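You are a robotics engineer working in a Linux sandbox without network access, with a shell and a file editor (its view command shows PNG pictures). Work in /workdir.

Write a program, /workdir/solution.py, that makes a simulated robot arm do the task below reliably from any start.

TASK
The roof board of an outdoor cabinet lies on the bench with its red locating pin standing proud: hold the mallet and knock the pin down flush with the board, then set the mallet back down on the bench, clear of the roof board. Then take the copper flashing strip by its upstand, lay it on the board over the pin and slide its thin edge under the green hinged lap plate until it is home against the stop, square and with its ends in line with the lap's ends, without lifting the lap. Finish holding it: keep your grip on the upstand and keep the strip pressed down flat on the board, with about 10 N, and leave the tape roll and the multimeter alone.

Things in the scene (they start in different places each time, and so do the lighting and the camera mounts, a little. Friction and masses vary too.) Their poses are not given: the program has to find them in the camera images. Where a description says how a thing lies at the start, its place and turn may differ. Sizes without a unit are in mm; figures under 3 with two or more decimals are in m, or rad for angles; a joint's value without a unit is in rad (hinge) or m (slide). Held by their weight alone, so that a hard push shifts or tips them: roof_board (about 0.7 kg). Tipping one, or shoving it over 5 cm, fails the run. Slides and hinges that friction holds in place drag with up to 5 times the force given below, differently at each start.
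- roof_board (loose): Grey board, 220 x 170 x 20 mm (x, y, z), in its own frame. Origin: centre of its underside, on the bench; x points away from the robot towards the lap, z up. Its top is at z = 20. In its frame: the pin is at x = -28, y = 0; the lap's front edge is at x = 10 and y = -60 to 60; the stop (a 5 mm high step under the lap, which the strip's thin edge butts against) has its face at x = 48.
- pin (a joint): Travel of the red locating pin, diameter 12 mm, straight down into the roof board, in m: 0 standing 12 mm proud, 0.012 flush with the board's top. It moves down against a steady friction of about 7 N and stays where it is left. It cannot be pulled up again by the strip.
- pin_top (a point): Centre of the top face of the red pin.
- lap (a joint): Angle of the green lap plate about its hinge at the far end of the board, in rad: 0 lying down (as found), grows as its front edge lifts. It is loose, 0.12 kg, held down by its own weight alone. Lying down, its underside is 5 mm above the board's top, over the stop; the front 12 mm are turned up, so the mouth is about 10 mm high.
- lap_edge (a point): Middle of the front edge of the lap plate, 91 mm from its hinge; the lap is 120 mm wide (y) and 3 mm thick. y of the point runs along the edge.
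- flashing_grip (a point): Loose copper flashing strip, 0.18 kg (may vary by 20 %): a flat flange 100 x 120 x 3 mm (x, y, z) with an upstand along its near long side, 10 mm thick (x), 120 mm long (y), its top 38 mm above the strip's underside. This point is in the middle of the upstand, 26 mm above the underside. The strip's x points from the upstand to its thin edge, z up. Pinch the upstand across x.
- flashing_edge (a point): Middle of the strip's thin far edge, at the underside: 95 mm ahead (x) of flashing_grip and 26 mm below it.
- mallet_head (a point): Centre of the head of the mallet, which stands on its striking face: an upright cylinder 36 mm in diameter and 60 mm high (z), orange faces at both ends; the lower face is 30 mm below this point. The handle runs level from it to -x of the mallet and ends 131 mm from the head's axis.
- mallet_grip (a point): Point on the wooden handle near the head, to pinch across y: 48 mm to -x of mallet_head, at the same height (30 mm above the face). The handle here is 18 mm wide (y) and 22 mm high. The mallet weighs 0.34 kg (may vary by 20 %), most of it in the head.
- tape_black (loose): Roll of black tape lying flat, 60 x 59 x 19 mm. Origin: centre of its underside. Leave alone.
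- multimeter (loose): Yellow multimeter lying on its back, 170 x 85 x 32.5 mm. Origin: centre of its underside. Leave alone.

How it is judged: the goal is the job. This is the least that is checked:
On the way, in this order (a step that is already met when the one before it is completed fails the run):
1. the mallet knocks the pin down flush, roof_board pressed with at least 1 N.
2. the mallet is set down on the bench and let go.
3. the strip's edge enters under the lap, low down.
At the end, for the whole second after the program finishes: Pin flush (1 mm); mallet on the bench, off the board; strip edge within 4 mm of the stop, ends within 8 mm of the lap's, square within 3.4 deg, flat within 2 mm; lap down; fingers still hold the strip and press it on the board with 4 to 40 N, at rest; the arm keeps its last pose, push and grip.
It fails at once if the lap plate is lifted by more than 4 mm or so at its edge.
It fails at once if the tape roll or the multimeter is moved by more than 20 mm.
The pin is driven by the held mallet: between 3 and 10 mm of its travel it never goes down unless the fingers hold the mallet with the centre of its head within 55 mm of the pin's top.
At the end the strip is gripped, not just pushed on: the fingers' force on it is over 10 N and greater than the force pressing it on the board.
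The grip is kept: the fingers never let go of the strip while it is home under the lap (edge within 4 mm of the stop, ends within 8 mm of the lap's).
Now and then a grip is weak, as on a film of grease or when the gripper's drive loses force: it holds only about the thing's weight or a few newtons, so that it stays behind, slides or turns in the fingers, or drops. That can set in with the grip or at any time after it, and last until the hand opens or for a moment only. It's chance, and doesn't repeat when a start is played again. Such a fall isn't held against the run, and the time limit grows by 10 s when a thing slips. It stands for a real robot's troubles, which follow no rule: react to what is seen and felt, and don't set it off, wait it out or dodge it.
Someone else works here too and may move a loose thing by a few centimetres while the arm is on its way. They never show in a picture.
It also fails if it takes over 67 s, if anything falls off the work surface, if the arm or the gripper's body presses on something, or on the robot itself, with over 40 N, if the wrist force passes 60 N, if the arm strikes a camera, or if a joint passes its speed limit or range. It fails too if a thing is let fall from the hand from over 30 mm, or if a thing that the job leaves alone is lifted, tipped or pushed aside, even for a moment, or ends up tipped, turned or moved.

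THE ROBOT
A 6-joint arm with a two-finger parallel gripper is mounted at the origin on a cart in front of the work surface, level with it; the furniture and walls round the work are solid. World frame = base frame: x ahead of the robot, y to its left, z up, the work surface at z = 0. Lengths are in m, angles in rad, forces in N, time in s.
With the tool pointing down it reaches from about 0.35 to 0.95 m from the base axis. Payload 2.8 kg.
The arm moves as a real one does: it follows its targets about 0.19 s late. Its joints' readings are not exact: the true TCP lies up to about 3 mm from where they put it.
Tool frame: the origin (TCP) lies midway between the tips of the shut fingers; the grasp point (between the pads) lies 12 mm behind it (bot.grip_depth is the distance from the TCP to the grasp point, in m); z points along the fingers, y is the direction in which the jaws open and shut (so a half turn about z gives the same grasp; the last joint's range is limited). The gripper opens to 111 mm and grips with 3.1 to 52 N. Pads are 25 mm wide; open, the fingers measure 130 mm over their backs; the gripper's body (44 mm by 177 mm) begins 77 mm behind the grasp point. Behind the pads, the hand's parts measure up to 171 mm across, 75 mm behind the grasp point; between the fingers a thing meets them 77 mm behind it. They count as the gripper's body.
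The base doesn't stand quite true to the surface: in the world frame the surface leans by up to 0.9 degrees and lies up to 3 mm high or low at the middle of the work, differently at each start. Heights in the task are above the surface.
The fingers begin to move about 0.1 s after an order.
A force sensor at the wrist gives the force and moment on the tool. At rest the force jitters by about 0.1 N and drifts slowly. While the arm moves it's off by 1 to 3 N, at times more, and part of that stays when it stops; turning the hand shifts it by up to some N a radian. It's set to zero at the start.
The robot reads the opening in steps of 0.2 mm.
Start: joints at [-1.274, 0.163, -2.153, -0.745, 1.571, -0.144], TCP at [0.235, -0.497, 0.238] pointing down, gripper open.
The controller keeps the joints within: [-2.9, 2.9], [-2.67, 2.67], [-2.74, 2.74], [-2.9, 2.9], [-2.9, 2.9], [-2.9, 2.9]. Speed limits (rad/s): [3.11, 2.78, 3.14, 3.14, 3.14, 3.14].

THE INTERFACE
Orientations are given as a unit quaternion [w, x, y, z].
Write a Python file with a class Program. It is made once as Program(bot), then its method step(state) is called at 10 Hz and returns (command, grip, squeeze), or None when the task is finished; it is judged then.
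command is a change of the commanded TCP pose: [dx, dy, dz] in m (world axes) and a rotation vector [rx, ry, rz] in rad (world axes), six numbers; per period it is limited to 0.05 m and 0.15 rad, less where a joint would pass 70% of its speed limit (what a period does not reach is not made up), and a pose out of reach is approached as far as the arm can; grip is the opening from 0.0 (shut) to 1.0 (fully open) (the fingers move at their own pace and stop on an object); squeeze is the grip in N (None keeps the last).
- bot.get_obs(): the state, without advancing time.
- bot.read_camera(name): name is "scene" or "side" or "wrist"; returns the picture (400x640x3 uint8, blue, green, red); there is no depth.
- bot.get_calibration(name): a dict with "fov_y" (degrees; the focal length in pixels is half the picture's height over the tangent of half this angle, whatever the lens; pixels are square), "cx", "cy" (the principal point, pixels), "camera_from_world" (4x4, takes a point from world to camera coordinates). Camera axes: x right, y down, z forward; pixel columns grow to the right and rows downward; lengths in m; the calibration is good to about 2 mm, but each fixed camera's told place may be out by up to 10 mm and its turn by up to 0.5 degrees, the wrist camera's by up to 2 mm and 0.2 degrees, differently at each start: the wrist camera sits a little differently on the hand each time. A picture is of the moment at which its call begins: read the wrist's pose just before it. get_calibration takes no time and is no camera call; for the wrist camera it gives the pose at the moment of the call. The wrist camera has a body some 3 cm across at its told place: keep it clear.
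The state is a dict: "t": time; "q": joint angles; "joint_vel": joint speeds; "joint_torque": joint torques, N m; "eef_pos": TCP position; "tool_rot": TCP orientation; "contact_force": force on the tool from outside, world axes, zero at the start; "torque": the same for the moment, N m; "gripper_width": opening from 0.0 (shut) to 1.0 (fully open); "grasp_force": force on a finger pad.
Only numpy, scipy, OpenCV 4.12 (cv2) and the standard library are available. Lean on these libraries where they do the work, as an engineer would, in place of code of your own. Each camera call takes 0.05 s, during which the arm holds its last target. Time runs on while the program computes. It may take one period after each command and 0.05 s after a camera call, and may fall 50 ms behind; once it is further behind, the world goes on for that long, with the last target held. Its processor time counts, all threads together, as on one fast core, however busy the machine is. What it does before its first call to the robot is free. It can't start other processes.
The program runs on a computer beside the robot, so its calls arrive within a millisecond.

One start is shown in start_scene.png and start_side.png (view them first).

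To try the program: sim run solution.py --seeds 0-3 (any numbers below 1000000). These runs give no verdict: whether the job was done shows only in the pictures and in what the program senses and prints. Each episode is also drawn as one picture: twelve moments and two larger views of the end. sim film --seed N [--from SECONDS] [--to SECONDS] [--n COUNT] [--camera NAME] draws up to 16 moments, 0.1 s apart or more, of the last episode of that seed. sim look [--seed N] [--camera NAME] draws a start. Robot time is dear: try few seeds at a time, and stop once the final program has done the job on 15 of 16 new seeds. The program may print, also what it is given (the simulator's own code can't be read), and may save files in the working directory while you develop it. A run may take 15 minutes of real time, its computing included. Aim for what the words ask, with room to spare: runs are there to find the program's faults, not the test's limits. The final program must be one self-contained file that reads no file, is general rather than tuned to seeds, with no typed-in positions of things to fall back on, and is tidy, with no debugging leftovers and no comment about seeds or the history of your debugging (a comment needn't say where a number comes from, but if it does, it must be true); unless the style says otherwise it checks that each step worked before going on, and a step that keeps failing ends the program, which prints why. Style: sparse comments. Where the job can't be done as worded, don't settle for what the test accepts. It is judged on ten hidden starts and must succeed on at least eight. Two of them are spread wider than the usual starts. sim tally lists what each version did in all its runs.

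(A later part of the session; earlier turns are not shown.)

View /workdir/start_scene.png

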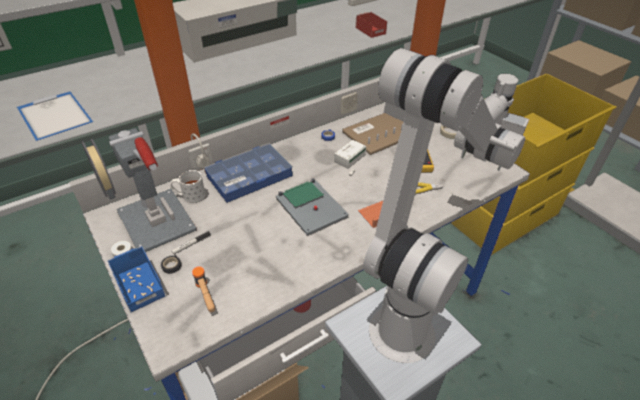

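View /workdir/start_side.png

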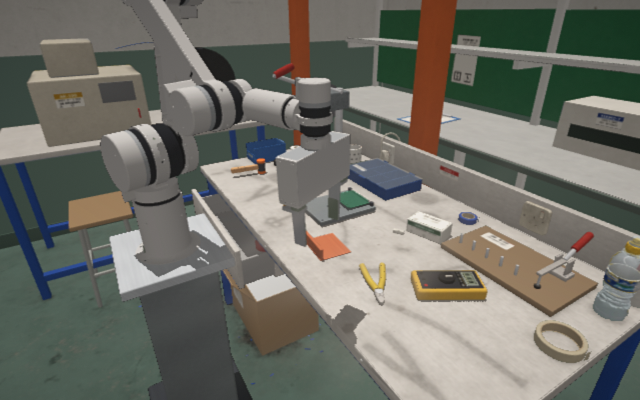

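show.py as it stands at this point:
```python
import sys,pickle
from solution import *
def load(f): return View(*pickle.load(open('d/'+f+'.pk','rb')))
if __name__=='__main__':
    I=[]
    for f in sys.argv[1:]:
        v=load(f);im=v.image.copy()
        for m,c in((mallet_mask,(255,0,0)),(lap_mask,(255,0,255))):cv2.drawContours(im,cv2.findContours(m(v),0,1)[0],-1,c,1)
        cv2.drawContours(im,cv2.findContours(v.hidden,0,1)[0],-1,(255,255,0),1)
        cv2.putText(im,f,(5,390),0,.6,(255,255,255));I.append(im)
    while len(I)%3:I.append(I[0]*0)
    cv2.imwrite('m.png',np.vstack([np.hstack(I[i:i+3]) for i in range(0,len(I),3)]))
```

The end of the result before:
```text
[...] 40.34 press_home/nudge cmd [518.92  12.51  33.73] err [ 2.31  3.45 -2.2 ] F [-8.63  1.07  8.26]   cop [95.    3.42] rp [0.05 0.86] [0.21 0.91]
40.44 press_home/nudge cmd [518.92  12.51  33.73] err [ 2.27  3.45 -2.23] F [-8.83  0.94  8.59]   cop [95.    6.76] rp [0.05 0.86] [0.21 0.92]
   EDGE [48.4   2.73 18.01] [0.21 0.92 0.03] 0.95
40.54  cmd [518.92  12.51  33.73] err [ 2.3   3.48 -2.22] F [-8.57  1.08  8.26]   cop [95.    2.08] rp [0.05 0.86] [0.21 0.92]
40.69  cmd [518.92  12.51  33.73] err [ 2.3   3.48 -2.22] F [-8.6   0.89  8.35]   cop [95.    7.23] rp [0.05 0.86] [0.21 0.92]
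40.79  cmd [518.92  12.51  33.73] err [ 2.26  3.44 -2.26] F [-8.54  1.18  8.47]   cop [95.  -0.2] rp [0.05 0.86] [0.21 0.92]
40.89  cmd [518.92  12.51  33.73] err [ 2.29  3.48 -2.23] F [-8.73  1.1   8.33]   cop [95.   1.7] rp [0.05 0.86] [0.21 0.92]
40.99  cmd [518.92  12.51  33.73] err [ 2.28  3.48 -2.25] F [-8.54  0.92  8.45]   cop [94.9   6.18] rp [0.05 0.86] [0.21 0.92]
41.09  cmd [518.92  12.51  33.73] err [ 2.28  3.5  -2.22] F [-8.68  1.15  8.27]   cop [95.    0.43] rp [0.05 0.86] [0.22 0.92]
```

```bash
cd /workdir; cat > jl.py <<'E'
from show import *
def raw(tag):
    f=open(f'd/{tag}/raw.bin','rb');R=[]
    while True:
        try:R.append(pickle.load(f))
        except EOFError:return R
def ik(T):
    W=apply(T,(0,0,-.2319));q1=np.arctan2(W[1],W[0])-np.arcsin(.0791/norm(W[:2]));r=np.sqrt(W[0]**2+W[1]**2-.0791**2)
    z=Rot.from_euler('z',-q1).apply(T[:3,2]);a3=np.arctan2(z[0],z[2])%(2*np.pi)-np.pi/2
    r-=.2192*np.sin(a3);h=W[2]-.2974-.2192*np.cos(a3)
    e=np.arccos((r*r+h*h-.4162**2-.3506**2)/(2*.4162*.3506));q2=np.arctan2(r,h)-np.arctan2(.3506*np.sin(e),.4162+.3506*np.cos(e))
    return np.array([q1,q2,-e,a3-q2-e,np.pi/2+np.arcsin(z[1])])
if __name__=='__main__':
    np.set_printoptions(precision=2,suppress=True,linewidth=200)
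    R=raw(sys.argv[1]);a,b=map(float,sys.argv[2:4])
    for p,c in zip(R,R[1:]):
        st=c[0]
        if a<st['t']<b:
            qi=ik(tool_pose(st));e=(ik(p[1])-qi)*1e3
            print('%.2f'%st['t'],'e',e,'dq',(qi-ik(tool_pose(p[0])))*1e3,'tau',st['joint_torque'][:5],'F',st['contact_force'])
E
python3 jl.py r2750 28.5 40.6
```

```text
28.59 e [7.63 0.87 9.96 2.6  1.42] dq [25.81 -1.71 12.82 13.29  0.26] tau [  8.55 -49.24  15.06  -0.67   0.98] F [ 0.11  0.08 -2.65]
28.69 e [ 3.46  1.51  5.11 -0.26  0.23] dq [ 4.18 -0.64  4.85  2.86  1.19] tau [ 12.55 -49.3   15.27  -0.6    0.92] F [ 0.62  0.13 -1.9 ]
28.79 e [ 2.75  1.85  2.89 -1.36 -0.41] dq [ 0.7  -0.34  2.23  1.1   0.64] tau [ 14.39 -49.65  15.68  -0.61   0.92] F [ 0.14  0.22 -1.51]
28.94 e [  2.43  17.63   4.03 -14.63  -0.57] dq [ 0.24 -0.2   1.65  0.46  0.51] tau [ 14.69 -31.34  16.32  -1.99   0.92] F [-0.29  0.26 -1.83]
29.04 e [  1.99  47.35   8.13 -39.33  -0.25] dq [ 0.26  1.12  1.98 -0.14  0.4 ] tau [14.44 30.94 16.47 -9.98  0.92] F [-0.24 -0.43 -1.5 ]
29.14 e [  1.71  47.03   7.32 -34.89  -0.45] dq [  0.19  15.59   4.1  -16.46   0.56] tau [14.37 23.35 15.4  -8.68  0.93] F [ 0.28 -0.37 -0.91]
29.24 e [  1.71  20.97   3.3  -18.16  -0.97] dq [  0.    26.06   4.02 -16.74   0.51] tau [ 14.62 -21.07  14.84  -8.95   0.93] F [ 0.03 -1.1  -0.25]
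29.34 e [ 1.72  4.58  1.48 -9.42 -1.2 ] dq [-0.01 16.39  1.82 -8.74  0.23] tau [ 14.79 -31.66  15.26  -9.19   0.93] F [ 0.18  0.18 -2.26]
29.44 e [ 1.7   1.61  0.77 -5.03 -1.36] dq [ 0.03  2.97  0.71 -4.38  0.16] tau [ 14.95 -17.59  14.99  -8.88   0.93] F [ 0.05  0.07 -0.9 ]
29.54 e [ 1.73  1.57  0.34 -3.2  -1.36] dq [-0.03  0.05  0.43 -1.83 -0.  ] tau [ 15.11 -19.71  14.88  -8.88   0.93] F [-0.03  0.46 -1.49]
29.64 e [ 1.71  3.58  0.35 -4.35 -1.41] dq [ 0.02 -0.01  0.1  -0.73  0.06] tau [ 15.27 -18.85  15.04  -8.97   0.92] F [-0.26 -0.13 -1.63]
29.74 e [ 1.73  5.63  0.48 -4.91 -1.4 ] dq [-0.02 -0.05 -0.01 -1.33 -0.01] tau [ 15.42 -11.59  15.04  -8.98   0.92] F [-0.55  0.2  -1.72]
29.84 e [ 1.69  7.59  0.41 -5.13 -1.39] dq [ 0.04  0.04  0.19 -1.66 -0.  ] tau [15.57 -0.12 15.03 -8.96  0.92] F [-0.7  -0.14 -2.2 ]
29.94 e [ 1.75  8.3   0.36 -5.09 -1.44] dq [-0.06  1.29  0.17 -1.92  0.04] tau [15.74 -0.79 14.89 -8.89  0.93] F [-0.73 -0.51 -2.02]
30.04 e [ 1.76  7.09  0.53 -5.14 -1.42] dq [-0.01  3.22 -0.04 -1.82 -0.02] tau [15.89 -4.82 14.96 -8.97  0.92] F [-0.43 -0.47 -1.93]
30.14 e [ 1.76  6.17  0.47 -5.17 -1.42] dq [-0.    2.91  0.19 -1.84 -0.  ] tau [16.04 -6.04 14.93 -8.98  0.93] F [-0.45  0.19 -1.71]
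30.24 e [ 1.72  5.8   0.47 -5.03 -1.42] dq [ 0.04  2.37  0.13 -2.01  0.  ] tau [16.19 -5.39 14.85 -8.97  0.93] F [-0.01  0.09 -1.75]
30.34 e [ 1.7   5.85  0.44 -5.03 -1.39] dq [ 0.01  1.95  0.17 -1.86 -0.03] tau [16.36 -4.76 14.82 -8.95  0.94] F [-0.13 -0.04 -1.47]
30.44 e [ 1.74  5.78  0.46 -5.01 -1.43] dq [-0.04  2.07  0.11 -1.89  0.04] tau [16.51 -4.65 14.78 -8.96  0.93] F [-0.17 -0.2  -1.83]
30.54 e [ 1.71  5.92  0.4  -4.6  -1.38] dq [ 0.03  1.86  0.2  -2.26 -0.05] tau [16.67 -4.31 14.5  -8.52  0.94] F [-0.63  0.27 -0.63]
30.64 e [ 1.69  6.02  0.29 -4.12 -1.43] dq [ 0.02  1.9   0.25 -2.34  0.05] tau [16.82 -3.29 14.09 -8.04  0.95] F [-1.02 -0.13  1.74]
30.74 e [ 1.74  4.74  0.09 -2.46 -1.38] dq [-0.04  1.88  0.25 -2.22 -0.05] tau [16.96 -3.21 13.66 -7.44  0.94] F [-1.32  0.1   3.7 ]
30.84 e [ 1.34  3.53 -0.15 -1.39 -0.66] dq [-0.01  1.32  0.13 -1.33  0.03] tau [16.77 -3.19 13.26 -6.93  0.98] F [-1.69  0.24  5.59]
30.99 e [ 1.2   2.47  7.5   7.47 -0.65] dq [ 0.01  0.76  0.05 -0.85 -0.02] tau [15.85 -2.24 15.39 -6.13  1.17] F [-2.44 -0.09  5.87]
31.09 e [ 1.08  2.13 11.74 15.24 -1.18] dq [-0.01  0.13  3.47  0.14  0.52] tau [15.33 -3.45 15.21 -1.92  0.96] F [-0.85 -0.2   0.14]
31.19 e [ 0.96  1.76 13.4  18.31 -1.58] dq [-0.01  0.25  6.05  4.76  0.39] tau [14.5  -5.98 15.42 -0.25  0.9 ] F [-0.69 -0.31 -1.38]
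31.29 e [ 0.83  1.67 13.53 16.99 -1.51] dq [-0.    0.05  7.59  9.08 -0.09] tau [13.54 -6.64 14.59  0.61  0.88] F [-1.06 -0.32  2.43]
31.39 e [ 0.59  1.67 13.38 15.86 -1.58] dq [-0.01  0.04  7.83  8.76  0.07] tau [12.31 -7.64 14.26  1.11  0.86] F [-1.52  0.23  4.7 ]
31.49 e [ 0.27  1.84 13.38 14.89 -1.61] dq [ 0.07 -0.05  7.7   8.55  0.02] tau [11.07 -7.97 14.23  1.29  0.85] F [-1.86  0.11  5.76]
31.59 e [ 0.01  2.03 13.39 14.84 -1.55] dq [-0.    0.    7.69  7.55 -0.06] tau [10.33 -7.44 14.35  1.32  0.84] F [-1.88 -0.46  4.92]
31.69 e [-0.18  2.34 13.46 14.64 -1.56] dq [-0.05 -0.03  7.64  7.64 -0.  ] tau [ 9.57 -6.56 14.54  1.24  0.84] F [-2.06  0.02  5.41]
31.79 e [-0.39  2.61 13.51 14.36 -1.62] dq [-0.03  0.06  7.66  7.66  0.05] tau [ 8.83 -5.31 14.75  1.14  0.84] F [-1.39 -0.37  4.65]
31.89 e [-0.74  3.06 13.59 13.51 -1.6 ] dq [ 0.1  -0.05  7.64  8.16 -0.03] tau [ 6.21 -3.39 14.83  1.17  0.81] F [-1.66  0.57  4.88]
31.99 e [-0.86  3.54 13.63 13.12 -1.65] dq [-0.12  0.    7.68  7.65  0.05] tau [ 4.85 -1.14 15.    1.15  0.79] F [-1.45  0.23  4.04]
32.09 e [-1.09  4.06 13.74 12.3  -1.58] dq [-0.    0.02  7.64  8.01 -0.08] tau [ 1.45  1.4  15.19  1.07  0.76] F [-1.81 -0.29  4.46]
32.19 e [-1.4   3.56 13.68 12.3  -1.66] dq [0.07 1.11 7.8  7.15 0.08] tau [-0.96 -3.21 14.99  1.41  0.75] F [-1.47  0.8   5.7 ]
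32.29 e [-1.66  3.24 13.57 12.4  -1.65] dq [ 0.03  0.98  7.87  6.99 -0.02] tau [-1.67 -3.29 14.93  1.57  0.74] F [-1.58  0.26  6.67]
32.39 e [-1.64  2.7   6.15  5.69 -1.61] dq [-0.02  0.55  7.41  6.71 -0.03] tau [-2.18 -3.08 13.87  1.38  0.74] F [-1.96  0.85  6.38]
32.49 e [-1.66  2.25  1.87  1.86 -1.65] dq [0.02 0.45 4.28 3.83 0.03] tau [-2.31 -3.37 14.08  1.34  0.74] F [-2.37  0.14  6.47]
32.64 e [-2.6   2.48  3.57  3.21 -1.65] dq [-0.04  0.1   1.86  1.87 -0.01] tau [-3.19 -2.77 15.16  1.47  0.74] F [-2.6   0.25  6.35]
32.74 e [-3.57  2.72  5.18  4.48 -1.66] dq [-0.02  0.09  1.95  1.95  0.  ] tau [-5.69 -2.56 15.22  1.47  0.74] F [-2.6   0.11  6.61]
32.84 e [-4.57  2.75  5.71  5.04 -1.66] dq [ 0.02  0.33  3.02  2.65 -0.  ] tau [-8.6  -2.8  15.1   1.45  0.74] F [-2.78  0.88  6.55]
32.94 e [-5.48  2.8   5.92  5.23 -1.72] dq [-0.06  0.31  3.36  3.01  0.05] tau [-11.6   -2.97  15.09   1.45   0.73] F [-2.23 -0.08  6.27]
33.04 e [-5.65  2.84  6.23  5.51 -1.67] dq [ 0.07  0.37  3.51  3.13 -0.06] tau [-13.89  -3.    15.16   1.45   0.72] F [-2.14  0.37  6.78]
33.14 e [-5.73  2.87  6.41  5.62 -1.7 ] dq [-0.03  0.38  3.64  3.29  0.03] tau [-14.7   -3.04  15.21   1.44   0.72] F [-2.04 -0.07  6.06]
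33.24 e [-5.88  2.92  6.48  5.66 -1.69] dq [ 0.04  0.39  3.75  3.34 -0.02] tau [-15.14  -3.12  15.23   1.44   0.73] F [-2.11 -0.19  6.26]
33.34 e [-5.97  2.93  6.49  5.67 -1.73] dq [-0.01  0.43  3.81  3.37  0.04] tau [-15.48  -3.18  15.29   1.43   0.72] F [-1.92  0.64  6.5 ]
33.44 e [-6.06  2.93  6.49  5.68 -1.67] dq [-0.01  0.45  3.82  3.36 -0.06] tau [-15.8   -3.24  15.35   1.43   0.72] F [-1.8   0.2   6.48]
33.54 e [-6.05  2.55  4.22  3.67 -1.7 ] dq [-0.04  0.56  3.71  3.27  0.02] tau [-16.05  -3.52  15.03   1.38   0.71] F [-2.52  0.48  6.3 ]
33.64 e [-6.11  2.45  2.92  2.54 -1.73] dq [0.02 0.28 2.73 2.39 0.03] tau [-16.2   -3.68  15.1    1.38   0.72] F [-2.1   0.68  6.44]
33.74 e [-6.19  2.42  2.46  2.12 -1.68] dq [ 0.04  0.21  1.9   1.68 -0.05] tau [-16.33  -3.55  15.27   1.38   0.72] F [-2.49 -0.33  6.45]
33.84 e [-6.23  2.42  2.25  2.   -1.69] dq [0.   0.18 1.66 1.38 0.01] tau [-16.44  -3.49  15.32   1.39   0.72] F [-2.36  0.12  6.3 ]
33.94 e [-6.22  2.41  2.3   1.9  -1.66] dq [-0.05  0.2   1.38  1.36 -0.04] tau [-16.56  -3.5   15.37   1.39   0.72] F [-1.8  -0.37  6.08]
34.04 e [-6.32  2.41  2.41  1.56 -1.81] dq [0.07 0.18 1.33 1.59 0.15] tau [-16.67  -3.54  16.44   1.07   0.71] F [-4.33  1.5   7.59]
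34.14 e [-6.35  2.38  3.09  1.25 -1.88] dq [-0.01  0.22  0.76  1.56  0.07] tau [-16.78  -3.38  17.98   0.87   0.71] F [-7.36  2.86  9.61]
34.24 e [-6.27  5.44  0.24 -8.98 -2.32] dq [-0.01  0.2   0.56  1.18  0.31] tau [-16.81  -1.05  18.79   0.16   0.55] F [-9.86  2.86 10.68]
34.34 e [ -6.23   7.49  -2.16 -17.85  -2.45] dq [ 0.02  1.25  0.14 -0.18 -0.  ] tau [-16.68   0.91  16.5   -3.64   0.54] F [-3.89  2.32 10.83]
34.44 e [ -6.17   8.51  -4.29 -24.58  -2.65] dq [ 0.01  2.32 -0.11 -2.34  0.06] tau [-16.49   0.89  12.27  -6.64   0.49] F [-10.5    3.27  14.08]
34.54 e [ -6.13   8.84  -6.41 -27.29  -2.68] dq [ 0.02  3.04 -0.1  -6.37 -0.11] tau [-16.31   0.91   7.43  -7.51   0.45] F [-18.17   3.45  19.02]
34.64 e [ -6.03   8.86  -8.58 -27.93  -2.75] dq [-0.04  3.4  -0.02 -8.45 -0.06] tau [-16.11  -0.86   2.42  -7.75   0.4 ] F [-16.61   1.85  16.87]
34.74 e [ -5.97   6.54  -9.38 -22.67  -2.75] dq [-0.04  3.52  0.03 -8.44 -0.05] tau [-15.95  -3.23  -1.99  -7.72   0.35] F [-17.04   1.91  16.34]
34.84 e [ -5.93   5.15  -9.07 -18.9   -2.8 ] dq [-0.02  2.6  -1.06 -6.95  0.01] tau [-15.86  -2.54  -0.74  -6.98   0.32] F [-16.8    1.56  20.32]
34.94 e [ -6.03   3.8   -7.98 -14.41  -2.83] dq [ 0.1   1.35 -1.09 -4.49  0.02] tau [-15.8   -1.4   -0.8   -6.97   0.3 ] F [-17.6   1.7  20.9]
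35.04 e [ -5.98   3.16  -7.34 -12.19  -2.8 ] dq [-0.05  0.63 -0.63 -2.21 -0.02] tau [-15.79  -0.84  -0.71  -6.9    0.29] F [-17.85   1.77  21.76]
35.14 e [ -5.97   2.94  -7.2  -11.43  -2.85] dq [-0.01  0.22 -0.14 -0.77  0.04] tau [-15.79  -0.44  -0.77  -7.01   0.28] F [-17.72   1.69  21.26]
35.24 e [ -6.02   2.86  -7.07 -11.23  -2.79] dq [ 0.05  0.09 -0.13 -0.19 -0.05] tau [-15.78  -0.39  -0.78  -7.04   0.28] F [-17.64   1.68  21.03]
35.34 e [ -6.     2.6   -7.07 -10.94  -2.75] dq [-0.02  0.02 -0.02 -0.07 -0.05] tau [-15.79  -0.59  -0.8   -7.05   0.27] F [-17.6    1.53  20.87]
35.44 e [ -5.93   2.38  -7.12 -10.67  -2.85] dq [-0.07 -0.01  0.02 -0.05  0.1 ] tau [-15.78  -1.46  -0.86  -6.97   0.28] F [-17.46   1.62  20.99]
35.54 e [ -5.98   2.11  -7.15 -10.47  -2.78] dq [ 0.05  0.03  0.01  0.01 -0.07] tau [-15.78  -2.55  -0.9   -6.83   0.28] F [-17.51   1.73  20.77]
35.64 e [ -6.01   1.88  -7.22 -10.27  -2.74] dq [ 0.03 -0.01  0.05  0.02 -0.04] tau [-15.79  -3.68  -0.95  -6.68   0.28] F [-17.42   1.66  20.88]
35.74 e [ -5.99   1.62  -7.17 -10.05  -2.82] dq [-0.02  0.02 -0.07 -0.    0.08] tau [-15.79  -4.83  -0.99  -6.51   0.28] F [-17.63   1.81  20.87]
35.84 e [-6.    1.43 -7.24 -9.85 -2.84] dq [ 0.01 -0.04  0.04  0.02  0.01] tau [-15.79  -5.99  -1.04  -6.34   0.28] F [-17.45   1.71  20.75]
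35.94 e [-5.97  1.17 -7.24 -9.65 -2.86] dq [-0.03  0.02 -0.02  0.01  0.02] tau [-15.79  -7.14  -1.09  -6.17   0.28] F [-17.57   1.83  20.77]
36.04 e [-6.03  0.95 -7.23 -9.41 -2.83] dq [ 0.06 -0.02 -0.03 -0.02 -0.03] tau [-15.77  -8.3   -1.14  -6.     0.27] F [-17.42   1.79  20.9 ]
36.14 e [-5.93  0.7  -7.28 -9.2  -2.75] dq [-0.11  0.01  0.03  0.   -0.08] tau [-15.79  -9.46  -1.19  -5.83   0.28] F [-17.45   1.69  20.95]
36.24 e [-6.    0.43 -7.28 -8.98 -2.81] dq [ 0.08  0.04 -0.02  0.    0.06] tau [-15.79 -10.62  -1.23  -5.65   0.28] F [-17.37   1.65  20.79]
36.34 e [-5.97  0.23 -7.38 -8.77 -2.81] dq [-0.04 -0.04  0.07  0.01  0.  ] tau [-15.78 -11.78  -1.28  -5.49   0.28] F [-17.42   1.67  20.85]
36.44 e [-5.98  0.02 -7.38 -8.52 -2.82] dq [ 0.01 -0.02 -0.02 -0.03  0.  ] tau [-15.78 -12.95  -1.33  -5.31   0.28] F [-17.63   1.6   20.89]
36.54 e [-5.99 -0.21 -7.36 -8.33 -2.81] dq [ 0.01 -0.01 -0.05  0.02 -0.01] tau [-15.79 -14.11  -1.37  -5.14   0.28] F [-17.61   1.57  20.99]
36.64 e [-6.03 -0.47 -7.42 -8.08 -2.79] dq [ 0.04  0.03  0.04 -0.03 -0.02] tau [-15.78 -15.27  -1.43  -4.98   0.28] F [-17.42   1.65  20.63]
36.74 e [-5.98 -0.78 -7.39 -7.9  -2.83] dq [-0.05  0.06 -0.05  0.03  0.03] tau [-15.78 -16.43  -1.47  -4.8    0.28] F [-17.49   1.57  21.08]
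36.84 e [-5.99 -0.94 -7.47 -7.67 -2.8 ] dq [ 0.01 -0.07  0.06 -0.   -0.02] tau [-15.79 -17.59  -1.52  -4.63   0.28] F [-17.7    1.81  20.65]
36.94 e [-6.02 -1.24 -7.46 -7.53 -2.82] dq [ 0.03  0.06 -0.04  0.07  0.02] tau [-15.79 -18.75  -1.56  -4.45   0.28] F [-17.27   1.51  20.98]
37.04 e [-5.96 -1.48 -7.45 -7.22 -2.78] dq [-0.07  0.   -0.03 -0.09 -0.04] tau [-15.79 -19.91  -1.61  -4.3    0.27] F [-17.49   1.69  20.89]
37.14 e [-5.99 -1.66 -7.46 -6.97 -2.8 ] dq [ 0.04 -0.05 -0.01 -0.03  0.01] tau [-15.78 -21.07  -1.66  -4.12   0.28] F [-17.49   1.87  20.79]
37.24 e [-6.01 -1.89 -7.53 -6.76 -2.81] dq [ 0.01 -0.    0.05  0.01  0.01] tau [-15.79 -22.23  -1.7   -3.95   0.28] F [-17.44   1.64  21.01]
37.34 e [-5.97 -2.14 -7.54 -6.66 -2.81] dq [-0.04  0.   -0.01  0.12  0.  ] tau [-15.78 -23.39  -1.76  -3.78   0.28] F [-17.36   1.77  20.84]
37.44 e [-5.95 -2.36 -7.54 -6.39 -2.78] dq [-0.02 -0.02 -0.03 -0.06 -0.03] tau [-15.79 -24.55  -1.8   -3.61   0.28] F [-17.54   1.59  20.84]
37.54 e [-5.96 -2.61 -7.58 -6.12 -2.77] dq [ 0.01  0.01  0.02 -0.05 -0.01] tau [-15.79 -25.71  -1.85  -3.44   0.28] F [-17.59   1.76  20.83]
37.64 e [-5.95 -2.84 -7.62 -6.01 -2.81] dq [-0.01 -0.01  0.02  0.11  0.04] tau [-15.79 -26.88  -1.89  -3.27   0.28] F [-17.46   1.79  20.79]
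37.74 e [-5.93 -3.12 -7.56 -5.74 -2.88] dq [-0.02  0.04 -0.08 -0.05  0.07] tau [-15.79 -28.03  -1.94  -3.1    0.28] F [-17.6    1.57  20.77]
37.84 e [-6.01 -3.3  -7.59 -5.48 -2.87] dq [ 0.07 -0.05  0.01 -0.04 -0.02] tau [-15.78 -29.19  -1.98  -2.92   0.28] F [-17.45   1.53  20.7 ]
37.94 e [-5.95 -3.55 -7.63 -5.3  -2.79] dq [-0.05  0.01  0.02  0.04 -0.08] tau [-15.78 -30.35  -2.03  -2.75   0.28] F [-17.57   1.68  20.86]
38.04 e [-5.95 -3.79 -7.66 -5.07 -2.84] dq [-0.01 -0.    0.02 -0.02  0.05] tau [-15.78 -31.52  -2.07  -2.58   0.28] F [-17.52   1.69  20.97]
38.14 e [-5.97 -4.03 -7.68 -4.85 -2.83] dq [ 0.02  0.   -0.01 -0.   -0.01] tau [-15.78 -32.68  -2.12  -2.41   0.28] F [-17.47   1.75  20.84]
38.24 e [-5.97 -4.28 -7.66 -4.6  -2.89] dq [-0.01  0.01 -0.04 -0.03  0.06] tau [-15.79 -33.83  -2.17  -2.24   0.28] F [-17.49   1.67  20.81]
38.34 e [-5.98 -4.57 -7.74 -4.43 -2.81] dq [ 0.01  0.06  0.06  0.05 -0.08] tau [-15.79 -35.    -2.21  -2.07   0.28] F [-17.35   1.71  21.01]
38.44 e [-5.92 -4.8  -7.79 -4.19 -2.77] dq [-0.06 -0.01  0.03 -0.02 -0.04] tau [-15.77 -36.16  -2.26  -1.89   0.28] F [-17.28   1.44  20.94]
38.54 e [-6.   -4.96 -7.82 -3.97 -2.83] dq [ 0.08 -0.07  0.01 -0.01  0.06] tau [-15.79 -37.32  -2.3   -1.72   0.28] F [-17.35   1.69  20.85]
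38.64 e [-5.99 -5.19 -7.72 -3.79 -2.81] dq [-0.01 -0.01 -0.11  0.04 -0.02] tau [-15.78 -38.47  -2.34  -1.55   0.28] F [-17.53   1.76  20.83]
38.74 e [-6.   -5.43 -7.84 -3.57 -2.87] dq [ 0.01  0.    0.1  -0.    0.05] tau [-15.79 -39.64  -2.4   -1.38   0.28] F [-17.4    1.73  20.97]
38.84 e [-6.01 -5.71 -7.83 -3.32 -2.79] dq [ 0.01  0.04 -0.03 -0.04 -0.08] tau [-15.79 -40.79  -2.44  -1.21   0.28] F [-17.5    1.77  20.77]
38.94 e [-5.99 -5.94 -7.9  -3.14 -2.84] dq [-0.01 -0.01  0.06  0.04  0.05] tau [-15.79 -41.96  -2.48  -1.04   0.27] F [-17.34   1.64  21.09]
39.04 e [-5.98 -6.18 -7.84 -2.92 -2.84] dq [-0.01  0.   -0.08 -0.01  0.  ] tau [-15.78 -43.13  -2.53  -0.86   0.28] F [-17.35   1.66  20.75]
39.14 e [-5.97 -6.4  -7.89 -2.7  -2.82] dq [-0.01 -0.01  0.03  0.   -0.02] tau [-15.78 -44.28  -2.57  -0.69   0.29] F [-17.54   1.7   20.9 ]
39.24 e [-5.97 -6.67 -7.86 -2.47 -2.82] dq [-0.    0.03 -0.05 -0.01  0.  ] tau [-15.79 -45.44  -2.61  -0.52   0.27] F [-17.49   1.51  20.95]
39.34 e [-5.95 -6.89 -7.95 -2.25 -2.83] dq [-0.02 -0.02  0.07 -0.01  0.01] tau [-15.78 -46.6   -2.66  -0.35   0.28] F [-17.33   1.76  20.82]
39.44 e [-5.98 -7.14 -7.96 -2.05 -2.83] dq [ 0.03  0.02 -0.02  0.02 -0.  ] tau [-15.79 -47.76  -2.7   -0.18   0.28] F [-17.32   1.51  20.81]
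39.54 e [-5.95 -7.34 -7.97 -1.82 -2.8 ] dq [-0.03 -0.04 -0.01 -0.01 -0.03] tau [-15.79 -48.93  -2.75  -0.01   0.27] F [-17.67   1.73  21.09]
39.64 e [-5.99 -7.61 -7.98 -1.63 -2.9 ] dq [ 0.03  0.03 -0.01  0.02  0.1 ] tau [-15.79 -50.09  -2.8    0.16   0.28] F [-17.41   1.62  20.88]
39.74 e [-5.97 -7.92 -8.03 -1.38 -2.82] dq [-0.01  0.07  0.03 -0.03 -0.07] tau [-15.79 -51.24  -2.84   0.33   0.28] F [-17.53   1.71  20.74]
39.84 e [-5.99 -7.81 -8.   -1.3  -2.81] dq [ 0.01 -0.35 -0.05  0.14 -0.01] tau [-15.78 -48.88  -2.65   0.51   0.28] F [-14.67   1.63  11.23]
39.94 e [-5.91 -7.8  -7.91 -1.03 -2.86] dq [-0.07 -0.24 -0.11 -0.05  0.04] tau [-15.79 -50.68  -2.35   0.69   0.28] F [-7.91  1.75  7.06]
40.04 e [-6.01 -7.77 -7.91 -1.07 -2.87] dq [ 0.1  -0.03  0.    0.04  0.02] tau [-15.79 -51.1   -2.39   0.84   0.28] F [-8.4   1.31  6.84]
40.14 e [-5.94 -7.68 -7.83 -1.04 -2.86] dq [-0.07 -0.09 -0.08 -0.03 -0.01] tau [-15.78 -51.06  -2.39   0.91   0.27] F [-8.49  1.31  6.72]
40.24 e [-5.93 -7.65 -7.93 -1.03 -2.91] dq [-0.01 -0.03  0.1  -0.02  0.05] tau [-15.78 -51.2   -2.41   0.93   0.28] F [-8.92  1.56  6.97]
40.34 e [-5.92 -7.63 -7.86 -1.02 -2.91] dq [-0.01 -0.02 -0.07 -0.01 -0.01] tau [-15.78 -51.23  -2.4    0.95   0.28] F [-8.66  1.53  6.78]
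40.44 e [-5.94 -7.65 -7.83 -1.1  -2.85] dq [ 0.02  0.02 -0.02  0.08 -0.06] tau [-15.78 -51.24  -2.4    0.94   0.28] F [-8.86  1.4   7.1 ]
40.54 e [-5.98 -7.64 -7.87 -1.11 -2.88] dq [ 0.04 -0.01  0.04  0.01  0.04] tau [-15.79 -51.25  -2.4    0.94   0.28] F [-8.6   1.54  6.77]
```

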